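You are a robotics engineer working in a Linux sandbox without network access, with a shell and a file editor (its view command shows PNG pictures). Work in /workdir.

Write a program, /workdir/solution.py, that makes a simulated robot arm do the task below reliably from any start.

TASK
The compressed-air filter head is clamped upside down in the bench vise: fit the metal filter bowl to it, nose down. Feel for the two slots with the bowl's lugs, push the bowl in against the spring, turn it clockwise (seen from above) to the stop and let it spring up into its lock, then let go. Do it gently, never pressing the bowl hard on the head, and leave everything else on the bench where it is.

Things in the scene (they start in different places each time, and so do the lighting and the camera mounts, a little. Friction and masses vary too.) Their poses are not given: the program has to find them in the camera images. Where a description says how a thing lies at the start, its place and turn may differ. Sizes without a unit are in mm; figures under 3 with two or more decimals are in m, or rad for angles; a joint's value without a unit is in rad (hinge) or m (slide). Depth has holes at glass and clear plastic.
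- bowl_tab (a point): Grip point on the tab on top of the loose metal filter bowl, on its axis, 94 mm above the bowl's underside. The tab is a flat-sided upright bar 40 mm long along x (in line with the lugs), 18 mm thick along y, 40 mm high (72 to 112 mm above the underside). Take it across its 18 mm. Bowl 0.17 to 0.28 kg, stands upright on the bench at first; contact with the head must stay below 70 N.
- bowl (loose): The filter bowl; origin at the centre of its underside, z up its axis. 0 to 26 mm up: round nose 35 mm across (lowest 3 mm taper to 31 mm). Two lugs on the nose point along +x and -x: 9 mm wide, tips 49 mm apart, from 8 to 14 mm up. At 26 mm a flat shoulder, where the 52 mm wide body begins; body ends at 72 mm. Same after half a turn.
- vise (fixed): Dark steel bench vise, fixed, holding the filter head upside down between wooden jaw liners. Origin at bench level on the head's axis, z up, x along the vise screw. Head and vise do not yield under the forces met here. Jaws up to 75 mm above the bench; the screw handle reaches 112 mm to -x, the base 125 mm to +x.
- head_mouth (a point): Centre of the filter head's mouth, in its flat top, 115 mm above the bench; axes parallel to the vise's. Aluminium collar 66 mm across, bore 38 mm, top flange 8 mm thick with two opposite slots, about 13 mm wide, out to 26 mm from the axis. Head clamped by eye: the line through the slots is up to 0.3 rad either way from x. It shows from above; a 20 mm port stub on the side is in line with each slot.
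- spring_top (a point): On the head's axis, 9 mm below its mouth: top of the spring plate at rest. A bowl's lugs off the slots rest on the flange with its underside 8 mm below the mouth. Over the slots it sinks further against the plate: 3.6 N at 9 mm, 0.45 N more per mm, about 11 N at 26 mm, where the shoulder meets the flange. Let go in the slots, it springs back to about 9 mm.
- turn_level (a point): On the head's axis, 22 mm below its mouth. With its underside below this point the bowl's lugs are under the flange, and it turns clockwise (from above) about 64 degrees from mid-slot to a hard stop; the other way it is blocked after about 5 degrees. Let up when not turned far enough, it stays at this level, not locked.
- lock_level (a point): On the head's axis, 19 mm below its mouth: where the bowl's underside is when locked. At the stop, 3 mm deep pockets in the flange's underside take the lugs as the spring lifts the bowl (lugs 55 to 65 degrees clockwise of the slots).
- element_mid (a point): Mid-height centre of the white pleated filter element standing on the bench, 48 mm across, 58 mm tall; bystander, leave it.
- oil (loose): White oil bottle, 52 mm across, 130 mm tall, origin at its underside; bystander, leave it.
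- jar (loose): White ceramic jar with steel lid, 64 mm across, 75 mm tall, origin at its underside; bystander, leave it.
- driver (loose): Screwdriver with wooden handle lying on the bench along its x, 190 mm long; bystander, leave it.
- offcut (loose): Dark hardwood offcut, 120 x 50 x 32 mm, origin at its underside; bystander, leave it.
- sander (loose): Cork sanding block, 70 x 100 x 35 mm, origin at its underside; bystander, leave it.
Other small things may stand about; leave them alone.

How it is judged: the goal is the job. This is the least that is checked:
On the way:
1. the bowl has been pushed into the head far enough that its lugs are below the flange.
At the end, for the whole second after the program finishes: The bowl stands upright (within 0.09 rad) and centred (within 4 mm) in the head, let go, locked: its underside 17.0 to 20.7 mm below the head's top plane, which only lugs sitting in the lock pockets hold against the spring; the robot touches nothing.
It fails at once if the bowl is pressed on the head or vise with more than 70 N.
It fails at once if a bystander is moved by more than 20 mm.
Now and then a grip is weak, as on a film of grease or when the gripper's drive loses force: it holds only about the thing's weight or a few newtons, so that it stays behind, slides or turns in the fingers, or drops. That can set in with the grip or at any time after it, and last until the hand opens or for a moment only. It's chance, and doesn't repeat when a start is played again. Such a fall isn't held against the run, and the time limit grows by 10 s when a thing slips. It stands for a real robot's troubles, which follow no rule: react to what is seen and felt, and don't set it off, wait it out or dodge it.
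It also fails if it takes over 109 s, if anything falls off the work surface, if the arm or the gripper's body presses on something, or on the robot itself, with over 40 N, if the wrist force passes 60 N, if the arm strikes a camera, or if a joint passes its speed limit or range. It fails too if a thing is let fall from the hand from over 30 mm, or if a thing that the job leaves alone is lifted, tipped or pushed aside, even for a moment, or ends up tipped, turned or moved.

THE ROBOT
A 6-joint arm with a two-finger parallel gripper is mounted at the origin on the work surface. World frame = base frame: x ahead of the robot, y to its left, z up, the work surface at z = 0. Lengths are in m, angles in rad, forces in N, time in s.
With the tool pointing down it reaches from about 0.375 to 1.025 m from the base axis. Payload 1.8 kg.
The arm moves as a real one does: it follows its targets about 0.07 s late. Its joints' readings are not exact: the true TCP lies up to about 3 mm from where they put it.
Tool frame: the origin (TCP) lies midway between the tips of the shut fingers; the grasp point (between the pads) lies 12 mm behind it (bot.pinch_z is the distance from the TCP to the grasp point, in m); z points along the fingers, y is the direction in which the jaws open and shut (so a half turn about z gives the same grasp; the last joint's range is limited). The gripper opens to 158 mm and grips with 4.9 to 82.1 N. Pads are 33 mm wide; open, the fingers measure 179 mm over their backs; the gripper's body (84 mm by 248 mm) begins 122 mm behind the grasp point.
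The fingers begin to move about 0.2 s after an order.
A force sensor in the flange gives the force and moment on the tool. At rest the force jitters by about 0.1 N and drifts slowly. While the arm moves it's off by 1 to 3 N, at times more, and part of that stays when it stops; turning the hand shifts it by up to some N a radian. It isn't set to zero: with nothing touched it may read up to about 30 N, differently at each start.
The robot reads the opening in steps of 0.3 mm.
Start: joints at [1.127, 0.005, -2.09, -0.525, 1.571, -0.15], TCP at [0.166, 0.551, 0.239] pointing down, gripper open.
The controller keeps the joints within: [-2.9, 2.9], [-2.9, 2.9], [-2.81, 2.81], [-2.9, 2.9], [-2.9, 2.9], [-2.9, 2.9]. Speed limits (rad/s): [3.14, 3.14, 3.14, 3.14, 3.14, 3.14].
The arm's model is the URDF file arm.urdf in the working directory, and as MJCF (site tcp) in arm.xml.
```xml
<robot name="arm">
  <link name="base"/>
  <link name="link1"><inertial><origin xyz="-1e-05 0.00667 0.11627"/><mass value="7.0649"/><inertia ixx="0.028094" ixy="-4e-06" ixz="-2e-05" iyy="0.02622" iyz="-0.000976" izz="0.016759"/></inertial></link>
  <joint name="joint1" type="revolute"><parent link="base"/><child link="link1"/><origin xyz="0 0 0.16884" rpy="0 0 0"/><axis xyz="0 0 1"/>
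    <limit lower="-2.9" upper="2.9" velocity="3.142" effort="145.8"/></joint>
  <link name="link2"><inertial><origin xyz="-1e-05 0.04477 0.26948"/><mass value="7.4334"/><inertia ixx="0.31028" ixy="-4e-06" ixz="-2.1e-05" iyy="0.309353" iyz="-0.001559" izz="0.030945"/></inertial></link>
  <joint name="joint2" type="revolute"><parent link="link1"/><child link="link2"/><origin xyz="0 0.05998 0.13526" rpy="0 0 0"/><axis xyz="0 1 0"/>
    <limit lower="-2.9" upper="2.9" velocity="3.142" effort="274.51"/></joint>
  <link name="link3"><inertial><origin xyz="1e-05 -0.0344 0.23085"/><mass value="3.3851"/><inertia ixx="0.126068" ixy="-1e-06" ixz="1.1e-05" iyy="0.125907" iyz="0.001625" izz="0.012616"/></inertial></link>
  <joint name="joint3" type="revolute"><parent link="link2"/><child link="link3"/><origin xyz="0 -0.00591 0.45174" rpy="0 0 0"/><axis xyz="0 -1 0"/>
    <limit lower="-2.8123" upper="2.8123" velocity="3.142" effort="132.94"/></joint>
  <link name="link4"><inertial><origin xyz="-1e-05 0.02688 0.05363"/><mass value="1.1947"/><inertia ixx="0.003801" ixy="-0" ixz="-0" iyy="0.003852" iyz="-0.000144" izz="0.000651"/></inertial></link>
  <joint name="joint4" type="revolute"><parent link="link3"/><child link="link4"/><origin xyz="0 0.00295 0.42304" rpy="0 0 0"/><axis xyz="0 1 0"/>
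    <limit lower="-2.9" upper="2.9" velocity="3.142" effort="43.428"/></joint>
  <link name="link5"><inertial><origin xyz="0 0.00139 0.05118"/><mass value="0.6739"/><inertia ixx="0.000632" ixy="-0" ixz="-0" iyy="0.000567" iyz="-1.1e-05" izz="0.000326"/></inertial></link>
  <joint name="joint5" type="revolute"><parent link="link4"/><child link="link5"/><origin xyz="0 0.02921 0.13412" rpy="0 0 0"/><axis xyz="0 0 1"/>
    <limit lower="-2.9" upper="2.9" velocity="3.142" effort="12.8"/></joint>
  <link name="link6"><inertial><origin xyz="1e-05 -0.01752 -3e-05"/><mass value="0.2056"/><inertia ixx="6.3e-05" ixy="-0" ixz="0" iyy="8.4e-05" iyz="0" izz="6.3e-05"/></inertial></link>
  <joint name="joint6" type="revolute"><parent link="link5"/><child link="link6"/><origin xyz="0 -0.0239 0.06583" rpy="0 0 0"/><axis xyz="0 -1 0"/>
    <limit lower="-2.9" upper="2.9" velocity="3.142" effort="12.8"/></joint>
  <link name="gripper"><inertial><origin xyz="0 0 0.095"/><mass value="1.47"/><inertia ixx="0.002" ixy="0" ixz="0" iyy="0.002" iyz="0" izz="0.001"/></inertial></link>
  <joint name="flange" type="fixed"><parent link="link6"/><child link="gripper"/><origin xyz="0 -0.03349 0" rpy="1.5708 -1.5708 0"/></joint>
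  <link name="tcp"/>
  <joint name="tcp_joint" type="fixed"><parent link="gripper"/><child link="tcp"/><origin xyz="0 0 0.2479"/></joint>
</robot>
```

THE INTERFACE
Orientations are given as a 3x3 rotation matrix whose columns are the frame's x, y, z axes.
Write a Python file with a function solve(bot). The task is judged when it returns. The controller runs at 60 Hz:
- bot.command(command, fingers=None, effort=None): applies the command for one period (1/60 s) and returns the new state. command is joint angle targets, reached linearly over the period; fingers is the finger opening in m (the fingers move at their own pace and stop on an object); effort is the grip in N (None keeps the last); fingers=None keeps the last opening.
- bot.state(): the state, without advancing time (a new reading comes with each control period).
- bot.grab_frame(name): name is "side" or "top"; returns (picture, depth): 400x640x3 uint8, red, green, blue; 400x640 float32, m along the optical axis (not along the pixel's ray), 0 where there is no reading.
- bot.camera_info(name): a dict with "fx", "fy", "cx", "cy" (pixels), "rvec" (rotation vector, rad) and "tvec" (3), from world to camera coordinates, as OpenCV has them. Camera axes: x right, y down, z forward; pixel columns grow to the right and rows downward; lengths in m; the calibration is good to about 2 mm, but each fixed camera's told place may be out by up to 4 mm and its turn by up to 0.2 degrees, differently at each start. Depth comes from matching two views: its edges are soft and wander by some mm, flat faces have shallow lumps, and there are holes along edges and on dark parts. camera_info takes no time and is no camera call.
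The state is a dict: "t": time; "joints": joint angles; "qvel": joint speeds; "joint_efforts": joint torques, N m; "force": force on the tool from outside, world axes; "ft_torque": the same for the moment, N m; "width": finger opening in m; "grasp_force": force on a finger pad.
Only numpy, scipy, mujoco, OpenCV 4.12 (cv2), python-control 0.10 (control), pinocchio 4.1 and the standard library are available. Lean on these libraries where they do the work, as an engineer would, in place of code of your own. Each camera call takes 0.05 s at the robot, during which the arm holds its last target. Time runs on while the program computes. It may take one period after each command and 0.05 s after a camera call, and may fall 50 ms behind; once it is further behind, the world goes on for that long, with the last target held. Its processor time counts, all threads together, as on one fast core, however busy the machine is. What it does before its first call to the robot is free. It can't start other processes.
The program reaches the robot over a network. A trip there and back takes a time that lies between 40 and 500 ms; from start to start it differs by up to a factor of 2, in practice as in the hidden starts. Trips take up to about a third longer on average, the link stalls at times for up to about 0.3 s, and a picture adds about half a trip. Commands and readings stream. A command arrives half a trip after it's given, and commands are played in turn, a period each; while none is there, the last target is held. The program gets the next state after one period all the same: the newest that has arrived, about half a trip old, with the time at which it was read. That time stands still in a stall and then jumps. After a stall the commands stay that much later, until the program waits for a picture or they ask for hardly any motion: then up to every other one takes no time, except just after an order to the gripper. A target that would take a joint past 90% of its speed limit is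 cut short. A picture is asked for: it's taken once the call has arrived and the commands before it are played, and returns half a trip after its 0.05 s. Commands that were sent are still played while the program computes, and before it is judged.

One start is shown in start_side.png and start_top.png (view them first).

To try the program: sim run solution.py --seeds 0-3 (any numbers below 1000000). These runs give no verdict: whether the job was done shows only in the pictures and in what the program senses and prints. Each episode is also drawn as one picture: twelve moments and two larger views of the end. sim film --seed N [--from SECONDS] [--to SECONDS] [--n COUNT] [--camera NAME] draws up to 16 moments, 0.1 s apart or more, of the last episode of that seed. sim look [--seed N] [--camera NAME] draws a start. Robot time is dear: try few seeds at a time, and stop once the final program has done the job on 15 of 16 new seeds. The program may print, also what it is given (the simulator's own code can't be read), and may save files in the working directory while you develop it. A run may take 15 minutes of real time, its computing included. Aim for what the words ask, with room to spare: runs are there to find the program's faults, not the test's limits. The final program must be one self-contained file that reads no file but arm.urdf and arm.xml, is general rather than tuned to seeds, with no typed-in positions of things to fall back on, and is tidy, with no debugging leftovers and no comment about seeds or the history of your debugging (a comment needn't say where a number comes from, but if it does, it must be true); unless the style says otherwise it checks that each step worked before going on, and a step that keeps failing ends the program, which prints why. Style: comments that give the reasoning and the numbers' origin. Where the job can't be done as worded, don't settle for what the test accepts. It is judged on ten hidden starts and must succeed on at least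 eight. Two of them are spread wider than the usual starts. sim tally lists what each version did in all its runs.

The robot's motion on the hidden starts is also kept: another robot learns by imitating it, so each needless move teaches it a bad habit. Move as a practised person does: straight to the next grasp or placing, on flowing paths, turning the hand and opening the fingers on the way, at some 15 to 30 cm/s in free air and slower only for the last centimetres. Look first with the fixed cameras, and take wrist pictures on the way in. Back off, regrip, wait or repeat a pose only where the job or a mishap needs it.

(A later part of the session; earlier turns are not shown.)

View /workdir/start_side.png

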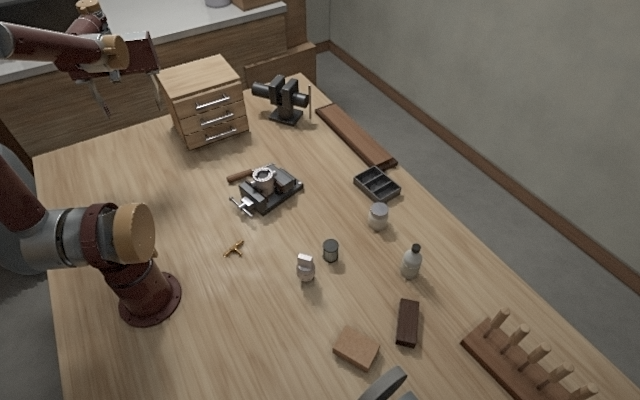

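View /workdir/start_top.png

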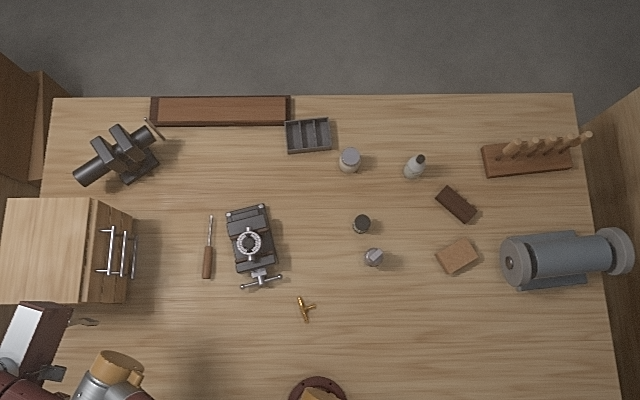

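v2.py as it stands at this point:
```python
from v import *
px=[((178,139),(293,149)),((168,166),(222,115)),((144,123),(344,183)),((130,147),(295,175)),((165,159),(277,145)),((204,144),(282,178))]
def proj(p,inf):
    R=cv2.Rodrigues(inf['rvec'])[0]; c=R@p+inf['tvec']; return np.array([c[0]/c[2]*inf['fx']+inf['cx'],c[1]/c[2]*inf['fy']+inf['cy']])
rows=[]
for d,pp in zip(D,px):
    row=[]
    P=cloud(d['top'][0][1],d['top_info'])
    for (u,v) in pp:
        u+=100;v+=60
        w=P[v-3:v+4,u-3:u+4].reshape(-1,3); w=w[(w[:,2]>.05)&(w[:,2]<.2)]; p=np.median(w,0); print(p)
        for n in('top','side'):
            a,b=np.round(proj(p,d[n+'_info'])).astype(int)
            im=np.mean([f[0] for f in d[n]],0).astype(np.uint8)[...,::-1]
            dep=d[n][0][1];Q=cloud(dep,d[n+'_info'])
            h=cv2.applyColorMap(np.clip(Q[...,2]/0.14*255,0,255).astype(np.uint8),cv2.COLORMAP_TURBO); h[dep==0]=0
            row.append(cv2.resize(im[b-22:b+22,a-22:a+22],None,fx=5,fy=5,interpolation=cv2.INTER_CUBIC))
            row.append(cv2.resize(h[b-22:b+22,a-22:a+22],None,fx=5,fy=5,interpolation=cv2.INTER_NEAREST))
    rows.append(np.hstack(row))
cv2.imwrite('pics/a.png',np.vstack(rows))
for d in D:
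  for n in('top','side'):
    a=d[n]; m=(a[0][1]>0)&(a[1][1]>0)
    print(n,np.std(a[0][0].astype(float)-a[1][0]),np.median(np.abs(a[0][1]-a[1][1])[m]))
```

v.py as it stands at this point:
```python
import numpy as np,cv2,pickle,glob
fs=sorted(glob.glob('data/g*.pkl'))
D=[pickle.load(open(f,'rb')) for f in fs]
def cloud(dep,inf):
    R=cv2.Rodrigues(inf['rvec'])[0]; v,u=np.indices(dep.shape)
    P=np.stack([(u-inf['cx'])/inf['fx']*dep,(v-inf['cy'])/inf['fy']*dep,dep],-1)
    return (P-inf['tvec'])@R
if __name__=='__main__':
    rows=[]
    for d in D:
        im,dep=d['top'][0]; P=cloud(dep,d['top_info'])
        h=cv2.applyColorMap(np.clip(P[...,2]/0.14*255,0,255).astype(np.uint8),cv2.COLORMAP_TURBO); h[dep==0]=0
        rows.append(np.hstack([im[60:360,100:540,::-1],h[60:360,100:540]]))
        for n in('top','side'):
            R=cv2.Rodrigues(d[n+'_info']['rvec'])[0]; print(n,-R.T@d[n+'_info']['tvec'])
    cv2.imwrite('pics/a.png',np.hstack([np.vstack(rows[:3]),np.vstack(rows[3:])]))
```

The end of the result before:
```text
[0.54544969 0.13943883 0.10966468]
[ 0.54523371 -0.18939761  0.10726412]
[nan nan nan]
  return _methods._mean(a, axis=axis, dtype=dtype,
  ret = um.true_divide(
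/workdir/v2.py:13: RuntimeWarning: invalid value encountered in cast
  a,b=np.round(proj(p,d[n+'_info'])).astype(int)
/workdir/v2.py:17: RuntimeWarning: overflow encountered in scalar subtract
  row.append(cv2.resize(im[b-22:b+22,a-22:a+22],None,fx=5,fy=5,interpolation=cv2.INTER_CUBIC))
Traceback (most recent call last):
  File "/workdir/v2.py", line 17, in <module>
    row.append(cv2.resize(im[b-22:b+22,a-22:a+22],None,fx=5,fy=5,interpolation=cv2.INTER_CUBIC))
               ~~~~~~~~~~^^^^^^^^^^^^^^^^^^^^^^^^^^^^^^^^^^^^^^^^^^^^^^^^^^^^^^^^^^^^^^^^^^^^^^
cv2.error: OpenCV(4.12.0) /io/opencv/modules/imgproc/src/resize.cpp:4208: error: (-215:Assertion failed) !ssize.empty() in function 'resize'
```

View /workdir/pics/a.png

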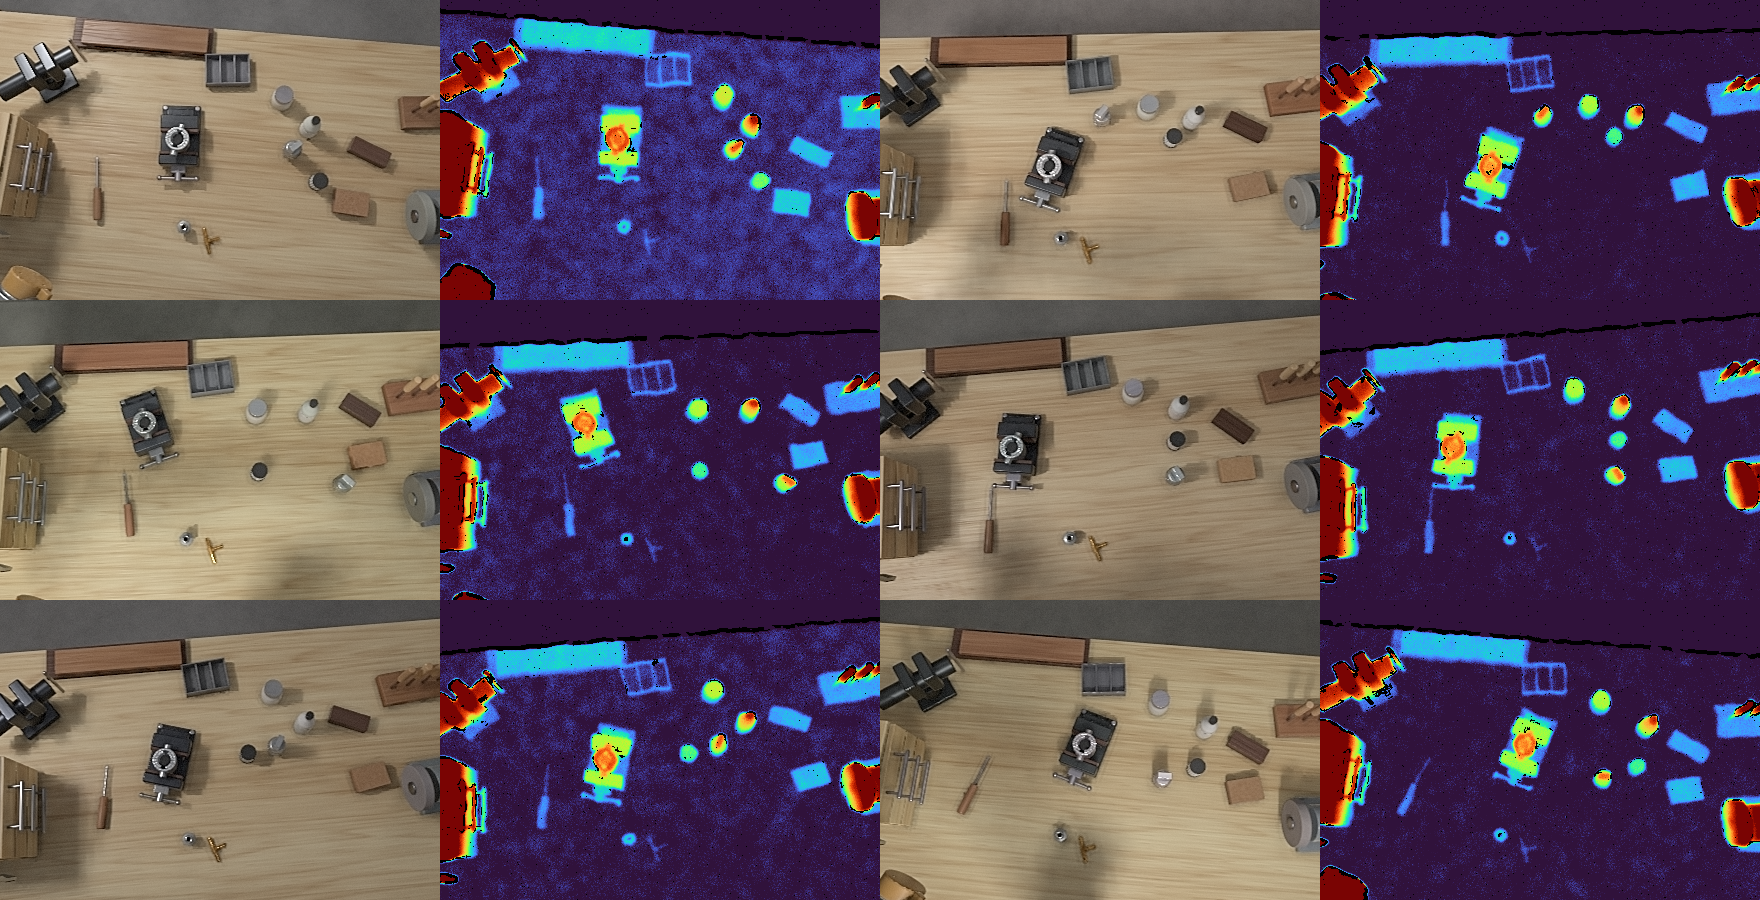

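```bash
cd /workdir; sed -i 's/^px=.*/px=[((178,139),(293,149)),((144,123),(344,183)),((165,159),(277,145)),((168,166),(222,115)),((130,147),(295,175)),((204,144),(282,178))]/' v2.py; python3 v2.py
```

View /workdir/pics/a.png

```text
[0.54544969 0.13943883 0.10966468]
[ 0.54523371 -0.18939761  0.10726412]
[0.63116849 0.2233492  0.10404202]
[ 0.43625828 -0.34424071  0.07941853]
[0.53322474 0.15399212 0.1054003 ]
[ 0.54737827 -0.16851229  0.09827341]
[0.50181639 0.13837071 0.09992406]
[ 0.64685892 -0.01551345  0.10307728]
[0.5679775  0.25182364 0.10227545]
[ 0.44665335 -0.20648043  0.09302552]
[0.55880753 0.05576696 0.10366132]
[ 0.47803577 -0.17451373  0.10243313]
top 3.4332035531156104 0.00328511
side 2.418721593766214 0.003027916
top 3.217865558370638 0.003401041
side 2.333210207726367 0.003113091
top 3.6441206225742118 0.0034458637
side 2.4053254733295546 0.0035378933
top 3.266779277826499 0.0033102036
side 2.46811562217918 0.003328979
top 3.745910127597784 0.0033789873
side 2.3514192250957713 0.0032746196
top 3.46228825126804 0.0034341812
side 2.2898508662082837 0.003430128
```

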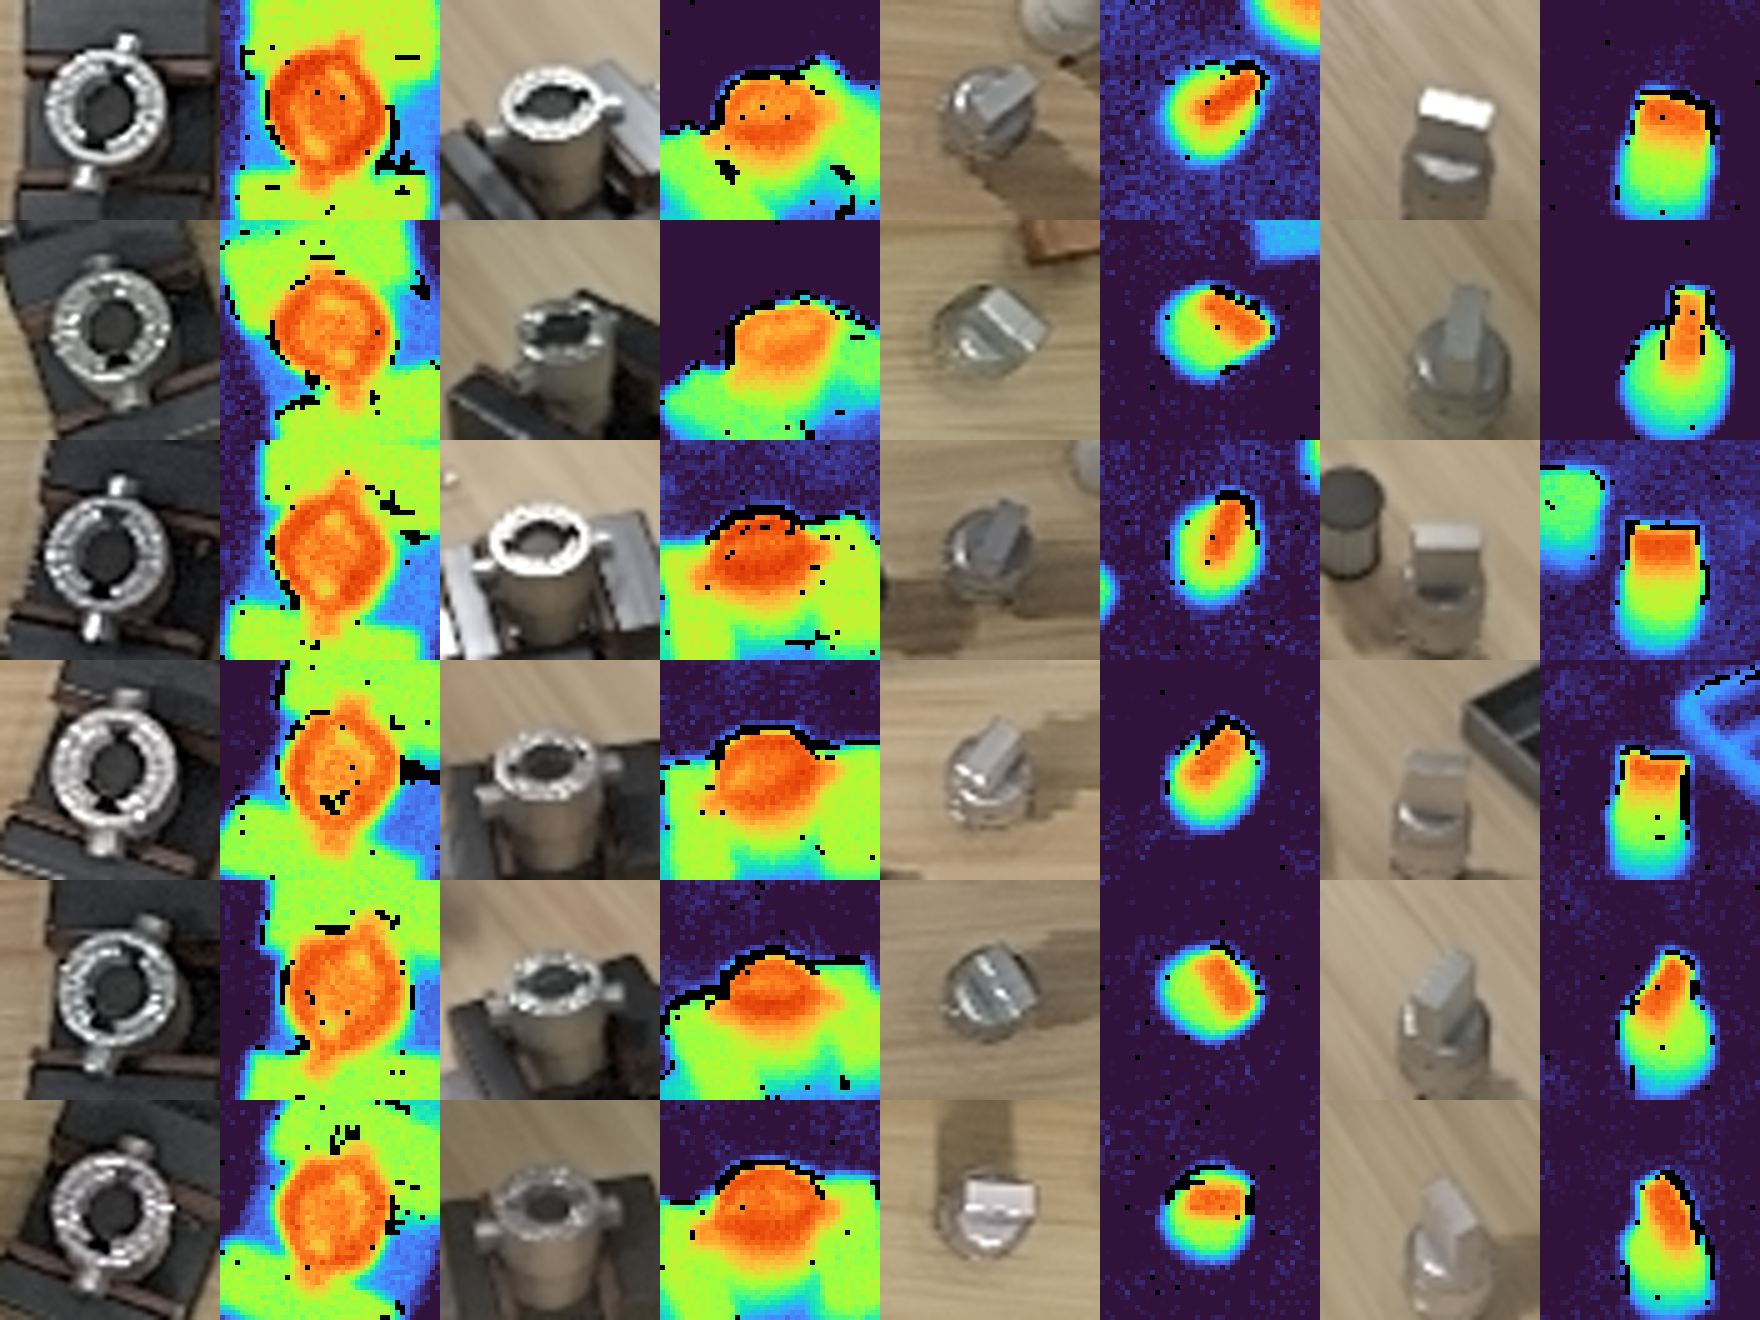

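```bash
cd /workdir; cat > v3.py <<'E'
from v import *
rows=[]
for d in D:
  row=[]
  for n in('top','side'):
    for k in range(3):
        dep=d[n][k][1];P=cloud(dep,d[n+'_info']); m=(dep>0)&(abs(P[...,2])<.02)&(P[...,0]>.15)&(P[...,0]<.9)&(abs(P[...,1])<.6)
        p=P[m];A=np.c_[p[:,0]-.55,p[:,1],np.ones(len(p))];w=np.ones(len(p),bool)
        for i in range(5):
            c=np.linalg.lstsq(A[w],p[w,2],rcond=None)[0]; r=p[:,2]-A@c; w=abs(r)<2.5*r[w].std()
        print(n,k,np.degrees(c[:2]).round(3),(c[2]*1e3).round(2),r[w].std().round(4))
        if k<2 and len(rows)<3:
            R=np.zeros(dep.shape,np.float32);R[m]=r; R=cv2.GaussianBlur(R,(0,0),2)
            row.append(cv2.resize(cv2.applyColorMap(np.clip(R/.005*127+127,0,255).astype(np.uint8),cv2.COLORMAP_TURBO),None,fx=.7,fy=.7))
  if row: rows.append(np.hstack(row))
cv2.imwrite('pics/a.png',np.vstack(rows))
E
python3 v3.py
```

View /workdir/pics/a.png

```text
top 0 [ 0.012 -0.136] 4.81 0.003
top 1 [ 0.019 -0.127] 4.84 0.003
top 2 [-0.016 -0.119] 4.78 0.003
side 0 [ 0.005 -0.238] -2.7 0.0023
side 1 [ 0.013 -0.205] -2.54 0.0023
side 2 [ 0.039 -0.221] -2.62 0.0023
top 0 [-0.013  0.243] -0.48 0.0031
top 1 [-0.014  0.233] -0.6 0.0031
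top 2 [-0.02   0.231] -0.53 0.003
side 0 [-0.051 -0.005] -8.71 0.0024
side 1 [-0.045  0.005] -8.73 0.0024
side 2 [-0.041 -0.018] -8.83 0.0024
top 0 [0.2   0.013] 0.66 0.003
top 1 [0.194 0.018] 0.59 0.003
top 2 [ 0.216 -0.002] 0.7 0.003
side 0 [0.21 0.04] 4.31 0.0024
side 1 [0.215 0.061] 4.39 0.0024
side 2 [0.214 0.05 ] 4.36 0.0024
top 0 [-0.025  0.083] -2.71 0.003
top 1 [-0.018  0.075] -2.67 0.003
top 2 [0.016 0.088] -2.68 0.003
side 0 [-0.181  0.096] 0.46 0.0023
side 1 [-0.153  0.106] 0.51 0.0023
side 2 [-0.159  0.114] 0.55 0.0023
top 0 [0.04 0.04] -2.15 0.003
top 1 [0.061 0.026] -2.15 0.003
top 2 [0.035 0.02 ] -2.07 0.003
side 0 [0.05  0.088] -0.18 0.0024
side 1 [0.046 0.104] -0.17 0.0024
side 2 [0.06  0.087] -0.13 0.0024
top 0 [-0.073 -0.012] -1.93 0.0031
top 1 [-0.055 -0.02 ] -1.84 0.0031
top 2 [-0.074 -0.019] -1.86 0.0031
side 0 [-0.067  0.093] -0.22 0.0024
side 1 [-0.09   0.093] -0.17 0.0023
side 2 [-0.072  0.104] -0.13 0.0023
```

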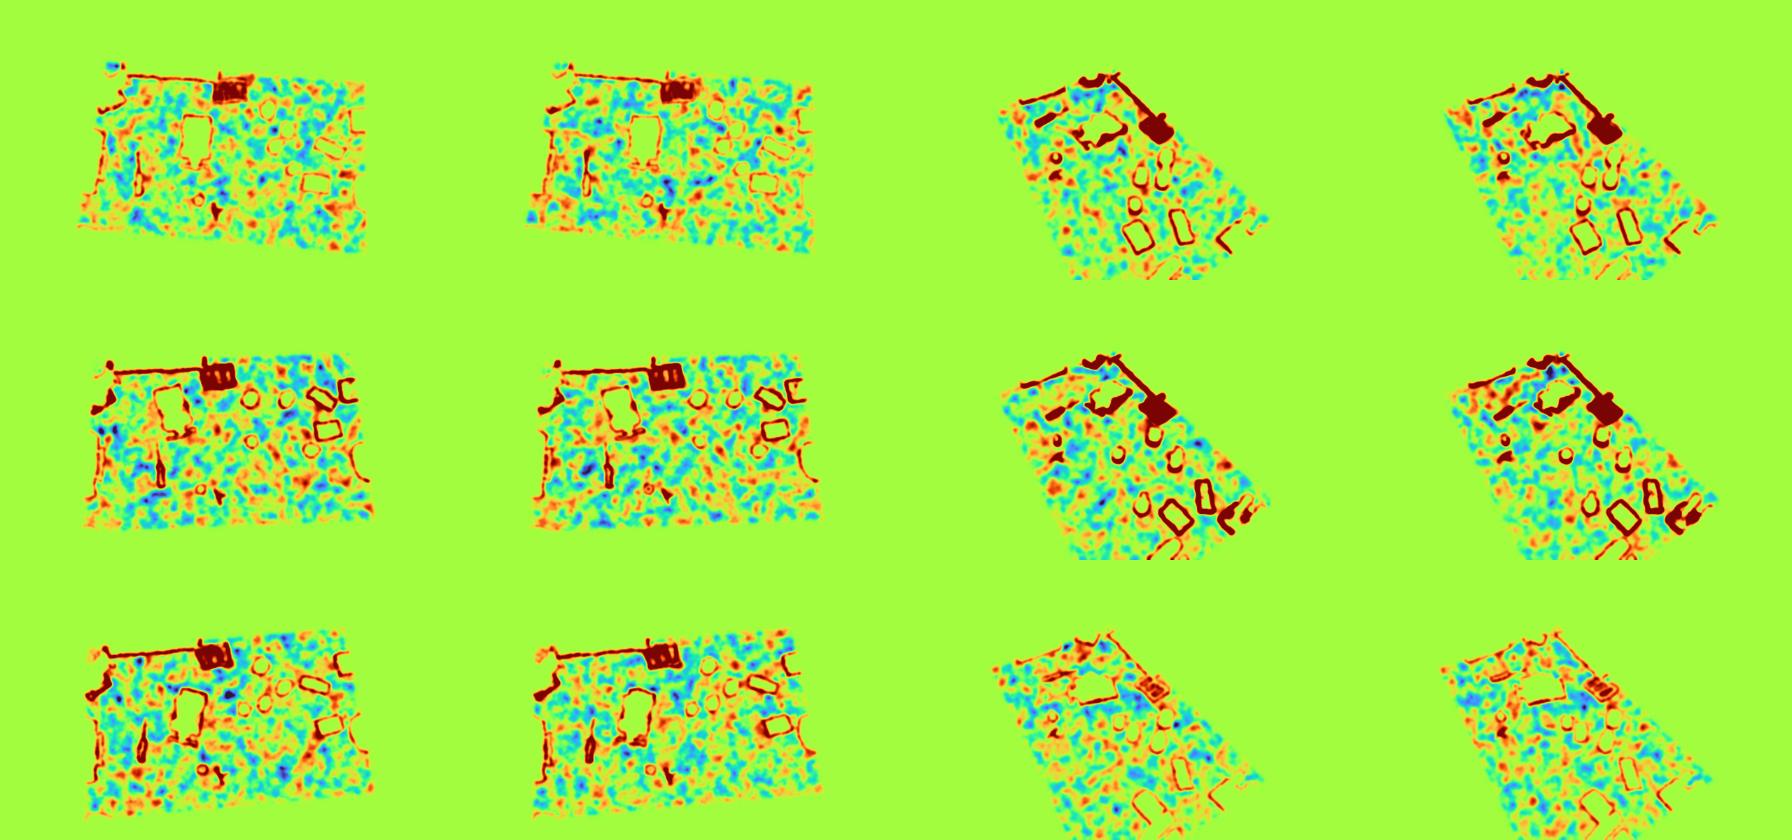

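```bash
cd /workdir; cat > per.py <<'E'
import cv2
import numpy as np
from scipy import ndimage, optimize
from scipy.spatial.transform import Rotation

MOUTH_Z=0.115
def rot_z(a):
    c,s=np.cos(a),np.sin(a)
    return np.array([[c,-s,0],[s,c,0],[0,0,1.]])

class Camera:
    def __init__(s,info,depth):
        s.f=np.array([info['fx'],info['fy']]); s.c=np.array([info['cx'],info['cy']])
        s.R=cv2.Rodrigues(np.asarray(info['rvec'],float))[0].T
        s.pos=-s.R@info['tvec']
        v,u=np.indices(depth.shape)
        p=(s.pos+s.rays(u,v)*depth[...,None])[::3,::3][depth[::3,::3]>0]
        p=p[(abs(p[:,2])<.02)&(p[:,0]>.15)&(p[:,0]<.9)&(abs(p[:,1])<.6)]
        A=np.c_[p[:,:2]-s.pos[:2],np.ones(len(p))];w=np.ones(len(p),bool)
        for _ in range(5):
            c=np.linalg.lstsq(A[w],p[w,2],rcond=None)[0]; r=p[:,2]-A@c; w=abs(r)<2.5*r[w].std()
        s.R=Rotation.from_rotvec([-c[1],c[0],0]).as_matrix()@s.R
        s.pos[2]-=c[2]; s.dz=c[2]
    def rays(s,u,v):
        return np.stack([(u-s.c[0])/s.f[0],(v-s.c[1])/s.f[1],np.ones(np.shape(u))],-1)@s.R.T
    def cloud(s,depth):
        v,u=np.indices(depth.shape)
        return s.pos+s.rays(u,v)*depth[...,None]
    def project(s,p):
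        c=(p-s.pos)@s.R
        return c[...,:2]/c[...,2:]*s.f+s.c

def slab(o,d,lo,hi):
    a,b=(lo-o)/d,(hi-o)/d
    return np.minimum(a,b),np.maximum(a,b)
def hit_cyl(o,d,r,z0,z1):
    a=d[...,0]**2+d[...,1]**2+1e-12; b=o[0]*d[...,0]+o[1]*d[...,1]
    disc=b*b-a*(o[0]**2+o[1]**2-r*r); q=np.sqrt(np.maximum(disc,0))
    n,f=slab(o[2],d[...,2],z0,z1)
    n=np.maximum(n,(-b-q)/a); f=np.minimum(f,(-b+q)/a)
    return np.where((disc>0)&(n<f),n,np.inf)
def hit_box(o,d,lo,hi):
    n,f=slab(o,d+1e-12,np.array(lo),np.array(hi)); n=n.max(-1); f=f.min(-1)
    return np.where(n<f,n,np.inf)
def hit_bowl(o,d):
    return np.minimum.reduce([hit_cyl(o,d,.0175,0,.026),hit_cyl(o,d,.026,.026,.072),hit_box(o,d,(-.02,-.009,.072),(.02,.009,.112))])

def fit_bowl_depth(cam,depth,xy,yaws,sig=1.5,H=19):
    u0,v0=np.round(cam.project(np.r_[xy,.06])).astype(int)
    v,u=np.mgrid[v0-H:v0+H,u0-H:u0+H]
    obs=depth[v,u]
    vv,uu=np.mgrid[:4*H,:4*H]/2-.25
    d=cam.rays(uu+u0-H,vv+v0-H); floor=-cam.pos[2]/d[...,2]
    def res(p):
        R=rot_z(p[2]); t=np.minimum(hit_bowl((cam.pos-[p[0],p[1],0])@R,d@R),floor)
        t=cv2.resize(cv2.GaussianBlur(t,(0,0),2*sig),(2*H,2*H),interpolation=cv2.INTER_AREA)
        return np.where(obs>0,t-obs,0).ravel()
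    cost=lambda p:np.mean(np.log1p((res(p)/.008)**2))
    p=min(([*xy,y] for y in yaws),key=cost)
    def jac(p):
        return np.stack([(res(p+e)-res(p-e))/(2*e.sum()) for e in np.diag([.001,.001,.06])],1)
    r=optimize.least_squares(res,np.array(p),jac,loss='cauchy',f_scale=.008,x_scale=[.001,.001,.05],max_nfev=8)
    return r.x,cost(r.x),res(r.x).reshape(obs.shape)

def sample(img,uv):
    return ndimage.map_coordinates(img,[uv[...,1],uv[...,0]],order=1,mode='nearest')

def circle(r,z,a): return np.stack([r*np.cos(a),r*np.sin(a),z+0*a],-1)

def fit_ring(cam,img,xy,span=.008):
    g=np.sqrt(cv2.cvtColor(img,cv2.COLOR_RGB2GRAY).astype(np.float32))
    a=np.arange(48)*np.pi/24
    pts=np.stack([circle(r,MOUTH_Z,a) for r in (.016,.022,.030,.036)])
    def score(c):
        s=sample(g,cam.project(pts+np.r_[c,0]))
        return -(s[1]-s[0]).mean()-(s[2]-s[3]).mean()
    grid=np.arange(-span,span+1e-4,.002)
    c=min((xy+[i,j] for i in grid for j in grid),key=score)
    r=optimize.minimize(score,c,method='Nelder-Mead',options=dict(initial_simplex=c+np.array([[0,0],[.001,0],[0,.001]]),xatol=5e-5,fatol=1e-2))
    return r.x,-r.fun
def slot_angle(cam,img,xy):
    g=np.sqrt(cv2.cvtColor(img,cv2.COLOR_RGB2GRAY).astype(np.float32))
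    a=np.radians(np.arange(360))
    prof=lambda rs,z:np.mean([sample(g,cam.project(circle(r,z,a)+np.r_[xy,0])) for r in rs],0).reshape(2,180).mean(0)
    s=-ndimage.uniform_filter1d(prof((.021,.0225,.024),MOUTH_Z),29,mode='wrap')
    t=ndimage.uniform_filter1d(prof((.040,.043),.100),19,mode='wrap')
    return np.argmax(s),np.argmax(t)
E
cat > v4.py <<'E'
from v import D
from per import *
import time
G=[((.545,.139),(.545,-.189)),((.631,.223),(.436,-.344)),((.533,.154),(.547,-.1685)),((.502,.138),(.647,-.0155)),((.568,.252),(.4467,-.2065)),((.559,.056),(.478,-.1745))]
np.set_printoptions(precision=1,suppress=True,linewidth=200)
rows=[]
for d,(h,b) in zip(D,G):
  row=[]
  for n in('top','side'):
    for k in range(3):
        img,dep=d[n][k]; t=time.time(); cam=Camera(d[n+'_info'],dep)
        p,c,r=fit_bowl_depth(cam,dep,b,np.arange(8)*np.pi/8)
        hc,s=fit_ring(cam,img,np.array(h),.012)
        print(n,p[:2]*1e3,round(np.degrees(p[2])%180),round(c,3),'head',hc*1e3,round(s,1),slot_angle(cam,img,hc),'diff',(hc-p[:2])*1e3,round(time.time()-t,2), [round(fit_bowl_depth(cam,dep,p[:2],[p[2]],s)[1],3) for s in (1,1.25,1.75,2)] if k==0 else '')
        row.append(cv2.resize(cv2.applyColorMap(np.clip(r/.02*127+127,0,255).astype(np.uint8),cv2.COLORMAP_TURBO),None,fx=4,fy=4,interpolation=0))
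  rows.append(np.hstack(row));print()
cv2.imwrite('pics/a.png',np.vstack(rows))
E
python3 v4.py
```

View /workdir/pics/a.png

```text
top [ 554.9 -194.4] 133 0.241 head [546.7 145.3] 12.7 (np.int64(170), np.int64(169)) diff [ -8.2 339.7] 0.08 [np.float64(0.359), np.float64(0.347), np.float64(0.37), np.float64(0.402)]
top [ 554.2 -192.4] 133 0.22 head [546.7 145.1] 12.6 (np.int64(170), np.int64(169)) diff [ -7.5 337.4] 0.07 
top [ 554.9 -192.6] 127 0.212 head [547.5 144.8] 12.7 (np.int64(170), np.int64(169)) diff [ -7.4 337.4] 0.07 
side [ 554.8 -190. ] 131 0.237 head [547.9 146.4] 8.2 (np.int64(169), np.int64(170)) diff [ -6.9 336.4] 0.07 [np.float64(0.18), np.float64(0.192), np.float64(0.297), np.float64(0.364)]
side [ 554.9 -190.2] 126 0.244 head [547.7 145.6] 8.2 (np.int64(169), np.int64(170)) diff [ -7.1 335.8] 0.08 
side [ 555.4 -189.9] 130 0.231 head [547.4 146. ] 8.2 (np.int64(169), np.int64(170)) diff [ -8.  335.8] 0.07 

top [ 442.6 -358.1] 42 0.311 head [631.2 217.3] 9.3 (np.int64(12), np.int64(11)) diff [188.5 575.4] 0.07 [np.float64(0.379), np.float64(0.379), np.float64(0.424), np.float64(0.464)]
top [ 441.2 -357.4] 36 0.356 head [631.1 217.4] 9.2 (np.int64(12), np.int64(11)) diff [189.9 574.8] 0.07 
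top [ 443.1 -357.9] 34 0.395 head [631.2 217.4] 9.2 (np.int64(12), np.int64(11)) diff [188.  575.3] 0.07 
side [ 444.2 -358.4] 44 0.259 head [638.6 217. ] 4.4 (np.int64(10), np.int64(93)) diff [194.4 575.4] 0.08 [np.float64(0.192), np.float64(0.211), np.float64(0.303), np.float64(0.358)]
side [ 444.7 -357.3] 36 0.25 head [638.7 216.9] 4.4 (np.int64(10), np.int64(92)) diff [194.  574.2] 0.07 
side [ 445.  -357.1] 45 0.262 head [638.7 217.4] 4.3 (np.int64(10), np.int64(92)) diff [193.7 574.5] 0.07 

top [ 553.6 -178.2] 153 0.224 head [526.7 156.2] 10.8 (np.int64(167), np.int64(167)) diff [-26.9 334.4] 0.08 [np.float64(0.211), np.float64(0.2), np.float64(0.234), np.float64(0.266)]
top [ 552.5 -177.5] 157 0.262 head [526.7 155.8] 10.7 (np.int64(167), np.int64(167)) diff [-25.9 333.3] 0.07 
top [ 552.5 -176. ] 155 0.296 head [525.9 156.6] 10.7 (np.int64(167), np.int64(167)) diff [-26.6 332.6] 0.05 
side [ 548.8 -174.4] 146 0.68 head [523.2 154.1] 8.5 (np.int64(167), np.int64(68)) diff [-25.5 328.5] 0.06 [np.float64(0.53), np.float64(0.537), np.float64(0.618), np.float64(0.674)]
side [ 549.8 -172.7] 142 0.666 head [523.3 153.9] 8.4 (np.int64(167), np.int64(68)) diff [-26.4 326.6] 0.06 
side [ 549.6 -173.3] 141 0.641 head [523.4 154.2] 8.5 (np.int64(167), np.int64(68)) diff [-26.2 327.5] 0.07 

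top [656.7 -18.7] 136 0.293 head [502.9 134.7] 12.0 (np.int64(170), np.int64(171)) diff [-153.8  153.4] 0.06 [np.float64(0.27), np.float64(0.272), np.float64(0.321), np.float64(0.362)]
top [657.6 -17.7] 132 0.254 head [502.7 135.1] 11.8 (np.int64(170), np.int64(171)) diff [-154.8  152.8] 0.06 
top [655.7 -18.5] 131 0.359 head [501.8 135. ] 11.8 (np.int64(170), np.int64(171)) diff [-153.9  153.6] 0.07 
side [650.9 -19.2] 144 0.409 head [496.7 130.7] 6.1 (np.int64(169), np.int64(77)) diff [-154.2  150. ] 0.05 [np.float64(0.404), np.float64(0.415), np.float64(0.511), np.float64(0.574)]
side [650.5 -19.1] 137 0.395 head [496.1 130.4] 6.0 (np.int64(169), np.int64(77)) diff [-154.4  149.4] 0.06 
side [652.6 -18.6] 142 0.441 head [496.2 130. ] 6.0 (np.int64(169), np.int64(77)) diff [-156.4  148.6] 0.07 

top [ 449.1 -213.1] 31 0.277 head [566.6 246. ] 10.7 (np.int64(153), np.int64(155)) diff [117.5 459.1] 0.08 [np.float64(0.276), np.float64(0.27), np.float64(0.3), np.float64(0.332)]
top [ 449.5 -215. ] 25 0.286 head [566.4 246.6] 10.7 (np.int64(154), np.int64(156)) diff [116.9 461.6] 0.06 
top [ 450.6 -213.8] 28 0.256 head [566.8 246.7] 10.6 (np.int64(154), np.int64(156)) diff [116.3 460.5] 0.06 
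side [ 451.7 -214.8] 30 0.362 head [566.  246.7] 5.3 (np.int64(155), np.int64(155)) diff [114.3 461.5] 0.07 [np.float64(0.333), np.float64(0.342), np.float64(0.396), np.float64(0.451)]
side [ 452.1 -214.3] 28 0.319 head [566.1 246.8] 5.3 (np.int64(156), np.int64(155)) diff [113.9 461.1] 0.06 
side [ 451.  -214.2] 35 0.318 head [565.8 246.9] 5.3 (np.int64(155), np.int64(155)) diff [114.8 461.1] 0.07 

top [ 486.9 -180.9] 96 0.29 head [559.1  56.5] 10.2 (np.int64(166), np.int64(166)) diff [ 72.1 237.4] 0.07 [np.float64(0.283), np.float64(0.283), np.float64(0.306), np.float64(0.33)]
top [ 488.3 -181.6] 88 0.312 head [558.4  56.4] 10.3 (np.int64(167), np.int64(166)) diff [ 70.1 238. ] 0.06 
top [ 488.9 -181.1] 97 0.292 head [558.7  56.5] 10.3 (np.int64(167), np.int64(166)) diff [ 69.8 237.7] 0.07 
side [ 487.8 -179.3] 90 0.273 head [556.7  54.3] 3.3 (np.int64(167), np.int64(55)) diff [ 69.  233.6] 0.08 [np.float64(0.205), np.float64(0.225), np.float64(0.327), np.float64(0.386)]
side [ 487.7 -179.9] 89 0.246 head [557.1  54.2] 3.2 (np.int64(166), np.int64(55)) diff [ 69.5 234.1] 0.07 
side [ 488.1 -180.1] 91 0.268 head [556.7  54. ] 3.3 (np.int64(166), np.int64(55)) diff [ 68.7 234.1] 0.07
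```

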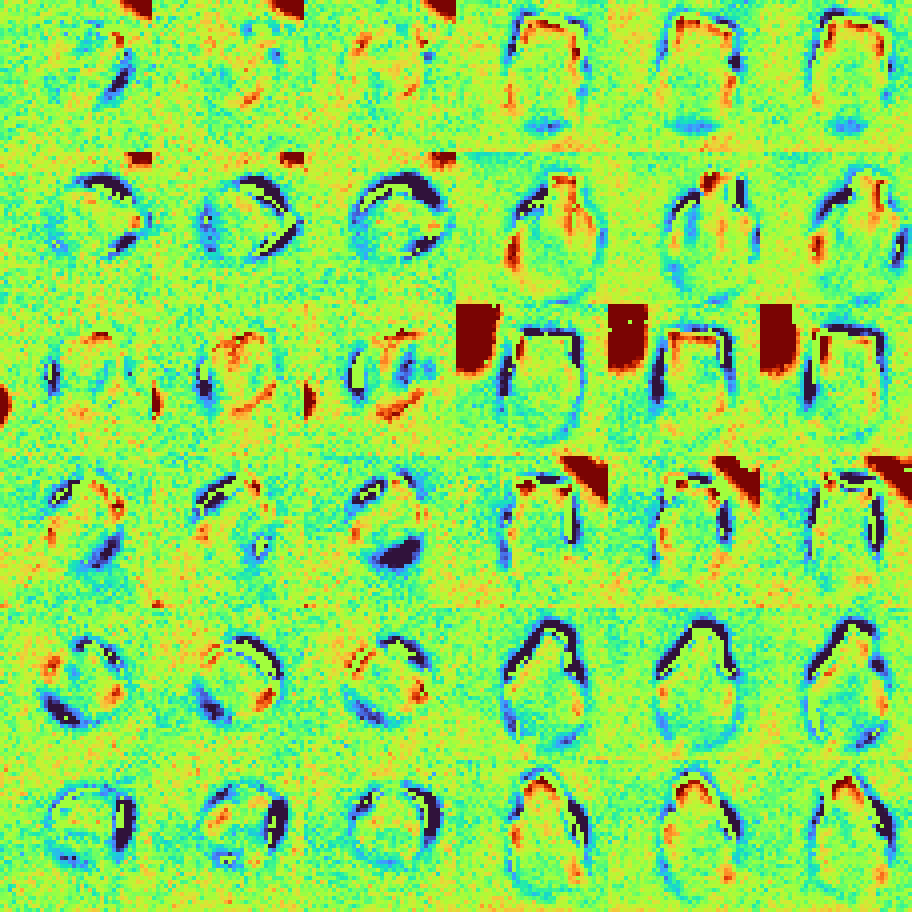

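```bash
cd /workdir; cat > det.py <<'E'
def height_map(cam,depth,cell=.004):
    p=cam.cloud(depth)[depth>0]
    ij=np.floor((p[:,:2]-[0,-.8])/cell).astype(int)
    ok=(ij>=0).all(1)&(ij<[275,400]).all(1)
    H=np.zeros((275,400),np.float32); np.maximum.at(H,tuple(ij[ok].T),p[ok,2])
    return H
def candidates(cam,depth):
    P=cam.cloud(depth); z=np.where(depth>0,P[...,2],0)
    lab,n=ndimage.label(ndimage.binary_closing(z>.09))
    out=[]
    for i,sl in enumerate(ndimage.find_objects(lab),1):
        p=P[sl][(lab[sl]==i)&(depth[sl]>0)]
        if len(p)<30: continue
        c=np.median(p,0); top=np.percentile(p[:,2],90)
        if .3<np.hypot(*c[:2])<1.05 and .097<top<.127 and np.ptp(p[:,:2],axis=0).max()<.14: out.append((c[:2],len(p),top))
    return out
E
cat > mot.py <<'E'
import mujoco, pickle, os
DT=1/60
def down(yaw): return rot_z(yaw)@np.diag([1.,-1,-1])
class Arm:
    def __init__(s,bot):
        s.m=mujoco.MjModel.from_xml_path('arm.xml'); s.d=mujoco.MjData(s.m); s.bot=bot
        s.s=bot.state(); s.q=s.s['joints'].copy(); s.log=[]; s.tag=''
        p,R=s.fk(s.q); s.pose=np.r_[p,np.arctan2(R[1,0],R[0,0])]
    def fk(s,q):
        s.d.qpos[:]=q; mujoco.mj_kinematics(s.m,s.d); return s.d.site_xpos[0].copy(),s.d.site_xmat[0].reshape(3,3).copy()
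    def ik(s,p,R,q):
        J=np.zeros((6,6))
        for _ in range(10):
            a,B=s.fk(q); e=np.r_[p-a,cv2.Rodrigues(R@B.T)[0].ravel()]
            if abs(e).max()<2e-5: break
            mujoco.mj_comPos(s.m,s.d); mujoco.mj_jacSite(s.m,s.d,J[:3],J[3:],0); q=q+np.linalg.solve(J,e)
        return q
    def step(s,pose=None,**k):
        if pose is not None: s.pose=np.array(pose); s.q=s.ik(s.pose[:3],down(s.pose[3]),s.q)
        s.s=s.bot.command(s.q,**k); p,R=s.fk(s.s['joints'])
        s.log.append(dict(s.s,cmd=s.pose.copy(),q=s.q.copy(),p=p,R=R,tag=s.tag))
    def move(s,g,T,**k):
        a=s.pose.copy(); n=int(T*60)
        for i in range(1,n+1):
            u=i/n; s.step(a+(g-a)*(u**3*(10-15*u+6*u*u)),**k)
    def wait(s,T,**k):
        for i in range(int(T*60)): s.step(**k)
    def F(s,n=6): return np.mean([l['force'] for l in s.log[-n:]],0)
    def guard(s,v,dist,f0,lim):
        a=s.pose.copy(); v=np.array(v,float); sp=np.linalg.norm(v)
        for i in range(int(dist/sp*60)):
            s.step(s.pose+v*DT)
            if lim(s.F(3)-f0): return True
        return False
E
cat > e1b.py <<'E'
def solve(bot):
    np.set_printoptions(precision=4,suppress=True)
    A=Arm(bot); out={}
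    try: run(bot,A,out)
    finally:
        out['log']=A.log; pickle.dump(out,open('/workdir/data/e1_%d.pkl'%os.getpid(),'wb')); print(os.getpid())
def run(bot,A,out):
    fr={n:bot.grab_frame(n) for n in('top','side')}; out['fr']=fr; out['info']={n:bot.camera_info(n) for n in fr}
    cam={n:Camera(bot.camera_info(n),fr[n][1]) for n in fr}
    C=candidates(cam['top'],fr['top'][1]); print(C)
    h=max((fit_ring(cam['top'],fr['top'][0],c[0]) for c in C),key=lambda r:r[1])[0]
    b=min((fit_bowl_depth(cam['top'],fr['top'][1],c[0],np.arange(8)*np.pi/8)[:2] for c in C),key=lambda r:r[1])[0]
    b2=fit_bowl_depth(cam['side'],fr['side'][1],b[:2],[b[2]],1)[0]; h2=fit_ring(cam['side'],fr['side'][0],h,.01)[0]
    sl=np.radians((slot_angle(cam['top'],fr['top'][0],h)[0]+90)%180-90)
    print(h,h2,b,b2,sl,A.pose); b=(b+b2)/2; h=(h+h2)/2; out['h']=h; out['b']=b
    y0=A.pose[3]; near=lambda a,r:r+(a-r+np.pi/2)%np.pi-np.pi/2
    yb=near(b[2],y0-1.3); sl=near(sl,yb)
    A.tag='go';A.move(np.array([.45,.1,.25,yb]),2.5,fingers=.05);A.move(np.r_[b[:2],.16,yb],2);A.move(np.r_[b[:2],.0825,yb],1.2)
    A.tag='grip';A.wait(1.5,fingers=0,effort=40); print(A.s)
    A.tag='lift';A.move(np.r_[b[:2],.23,yb],1.2);A.wait(.7); print(A.s)
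    A.tag='carry';A.move(np.r_[h,.23,sl],2);A.move(np.r_[h,.0825+.115+.012,sl],.6);A.wait(.7)
    out['hov']={n:bot.grab_frame(n) for n in fr}; out['hov_i']=len(A.log);A.wait(.3)
    f0=A.F(15)
    A.tag='down';A.move(A.pose-[0,0,.007,0],.6)
    hit=A.guard([0,0,-.003,0],.022,f0,lambda f:f[2]>9 or np.hypot(*f[:2])>8); A.wait(1); print(hit,A.pose,A.F()-f0)
    if A.pose[2]<.0825+.115-.012:
        c=A.pose.copy()
        for v in([1,0],[-1,0],[0,1],[0,-1]):
            A.tag='probe';A.guard(np.r_[v,0,0]*.003,.008,f0,lambda f:f[:2]@v<-5);A.wait(.7);print(A.pose,A.log[-1]['p'],A.F()-f0);A.move(c,.4);A.wait(.5)
        A.tag='push';A.guard([0,0,-.004,0],.012,f0,lambda f:f[2]>14);A.wait(.7);print(A.pose,A.F()-f0)
        A.move(A.pose+[0,0,.002,0],.3)
        A.tag='turn';t0=A.s['ft_torque'][2];A.guard([0,0,0,-.25],1.25,f0,lambda f:abs(A.s['ft_torque'][2]-t0)>.5);A.wait(.7);print(A.pose,A.F()-f0)
    A.tag='open';A.wait(1.2,fingers=.05);A.move(A.pose+[0,0,.07,0],1)
    out['end']={n:bot.grab_frame(n) for n in fr}
E
cat per.py det.py mot.py e1b.py > e1.py; sim run e1.py --seeds 0-1; ls pics
```

```text
seed 0: ran (49.91 s, 0.17 s of it while the program computed)
  peaks (forces smoothed over 0.04 s; joint_speed as a share of its limit): {'wrist_N': 49.28, 'joint_speed': 0.29}
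  printed:
    [(array([ 0.6524, -0.0175]), 95, np.float64(0.11287754779375528)), (array([0.5028, 0.1313]), 472, np.float64(0.11326525659837572))]
    [0.5029 0.1347] [0.4965 0.1304] [ 0.6567 -0.0189  2.3797] [ 0.6527 -0.0203  2.4679] -0.17453292519943295 [0.165  0.5486 0.237  1.278 ]
    {'t': 8.3333, 'joints': array([-0.1624,  0.4181, -2.0436, -0.8922,  1.5716,  0.5559]), 'qvel': array([ 0.0007,  0.0001, -0.0002,  0.0004, -0.0001, -0.0001]), 'joint_efforts': array([ -9.079 , -24.9333,  12.0049,  -6.0872,  -0.1452,  -0.7355]), 'force': array([ 7.4361, -3.3309, -7.4714]), 'ft_torque': array([-0.0422, -0.2831, -0.0641]), 'grasp_force': 39.85543727874756, 'width': 0.01798}
    {'t': 10.2083, 'joints': array([-0.1625,  0.1871, -1.9127, -0.5263,  1.5707,  0.5558]), 'qvel': array([-0.0001,  0.0005,  0.0119, -0.0021,  0.0007,  0.    ]), 'joint_efforts': array([ -5.1835, -49.5414,  31.9827,  -2.8077,  -0.323 ,  -0.7056]), 'force': array([  6.0744,  -3.6638, -10.7574]), 'ft_torque': array([-0.2198, -0.1397, -0.0625]), 'grasp_force': 39.85290348529816, 'width': 0.01798}
    False [ 0.4997  0.1326  0.1805 -0.1745] [3.3599 4.0233 8.3155]
    [ 0.5077  0.1326  0.1805 -0.1745] [0.5031 0.1328 0.1766] [-2.1914  3.2235  9.3124]
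    [ 0.4996  0.1326  0.1805 -0.1745] [0.5011 0.1329 0.1792] [5.7417 4.5644 6.8689]
    [ 0.4997  0.1406  0.1805 -0.1745] [0.5007 0.134  0.1794] [6.6362 1.3074 7.3131]
    [ 0.4997  0.1325  0.1805 -0.1745] [0.5011 0.1332 0.1792] [4.3681 5.1469 9.3451]
    [ 0.4997  0.1326  0.1685 -0.1745] [-2.9348  4.7625 20.476 ]
    [ 0.4997  0.1326  0.1705 -1.3454] [-27.9205  -8.9038  44.1938]
    2500
seed 1: ran (23.97 s, 0.18 s of it while the program computed)
  peaks (forces smoothed over 0.04 s; joint_speed as a share of its limit): {'wrist_N': 11.1, 'joint_speed': 0.5}
  printed:
    [(array([0.6316, 0.2171]), 435, np.float64(0.11236243259630938)), (array([ 0.4407, -0.3553]), 92, np.float64(0.11196219708192726))]
    [0.6312 0.2172] [0.6388 0.2168] [ 0.4425 -0.358   0.7497] [ 0.4443 -0.358   0.7844] 0.20943951023931956 [0.165  0.5486 0.237  1.278 ]
    {'t': 8.15, 'joints': array([-0.8309,  0.2828, -2.263 , -0.9756,  1.5711, -1.5983]), 'qvel': array([ 0.0001, -0.0008, -0.0007, -0.0001, -0.0005, -0.001 ]), 'joint_efforts': array([-10.1029, -25.9554,  10.3982,  -6.1414,  -0.7344,  -0.4903]), 'force': array([-0.6052, -5.8829, -1.497 ]), 'ft_torque': array([-0.1117, -0.1634, -0.0766]), 'grasp_force': 39.73063945770264, 'width': 0.01798}
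    {'t': 10.0333, 'joints': array([-0.8319,  0.0055, -2.1147, -0.5482,  1.5698, -1.5983]), 'qvel': array([-0.0019,  0.0007,  0.0039, -0.0011, -0.0026, -0.0002]), 'joint_efforts': array([ -4.7259, -36.4358,  32.0778,  -2.9723,   0.4302,  -0.3919]), 'force': array([-1.2173, -5.638 , -5.003 ]), 'ft_torque': array([-0.0475,  0.0465, -0.0713]), 'grasp_force': 39.741618633270264, 'width': 0.01798}
    True [0.635  0.217  0.193  0.2094] [-2.6621 -2.6107  1.0225]
    2501
seed 0 drawn, picture: /workdir/pics/film_8_0.png
seed 1 drawn, picture: /workdir/pics/film_8_1.png
2 run
a.png
film_8_0.png
film_8_1.png
```

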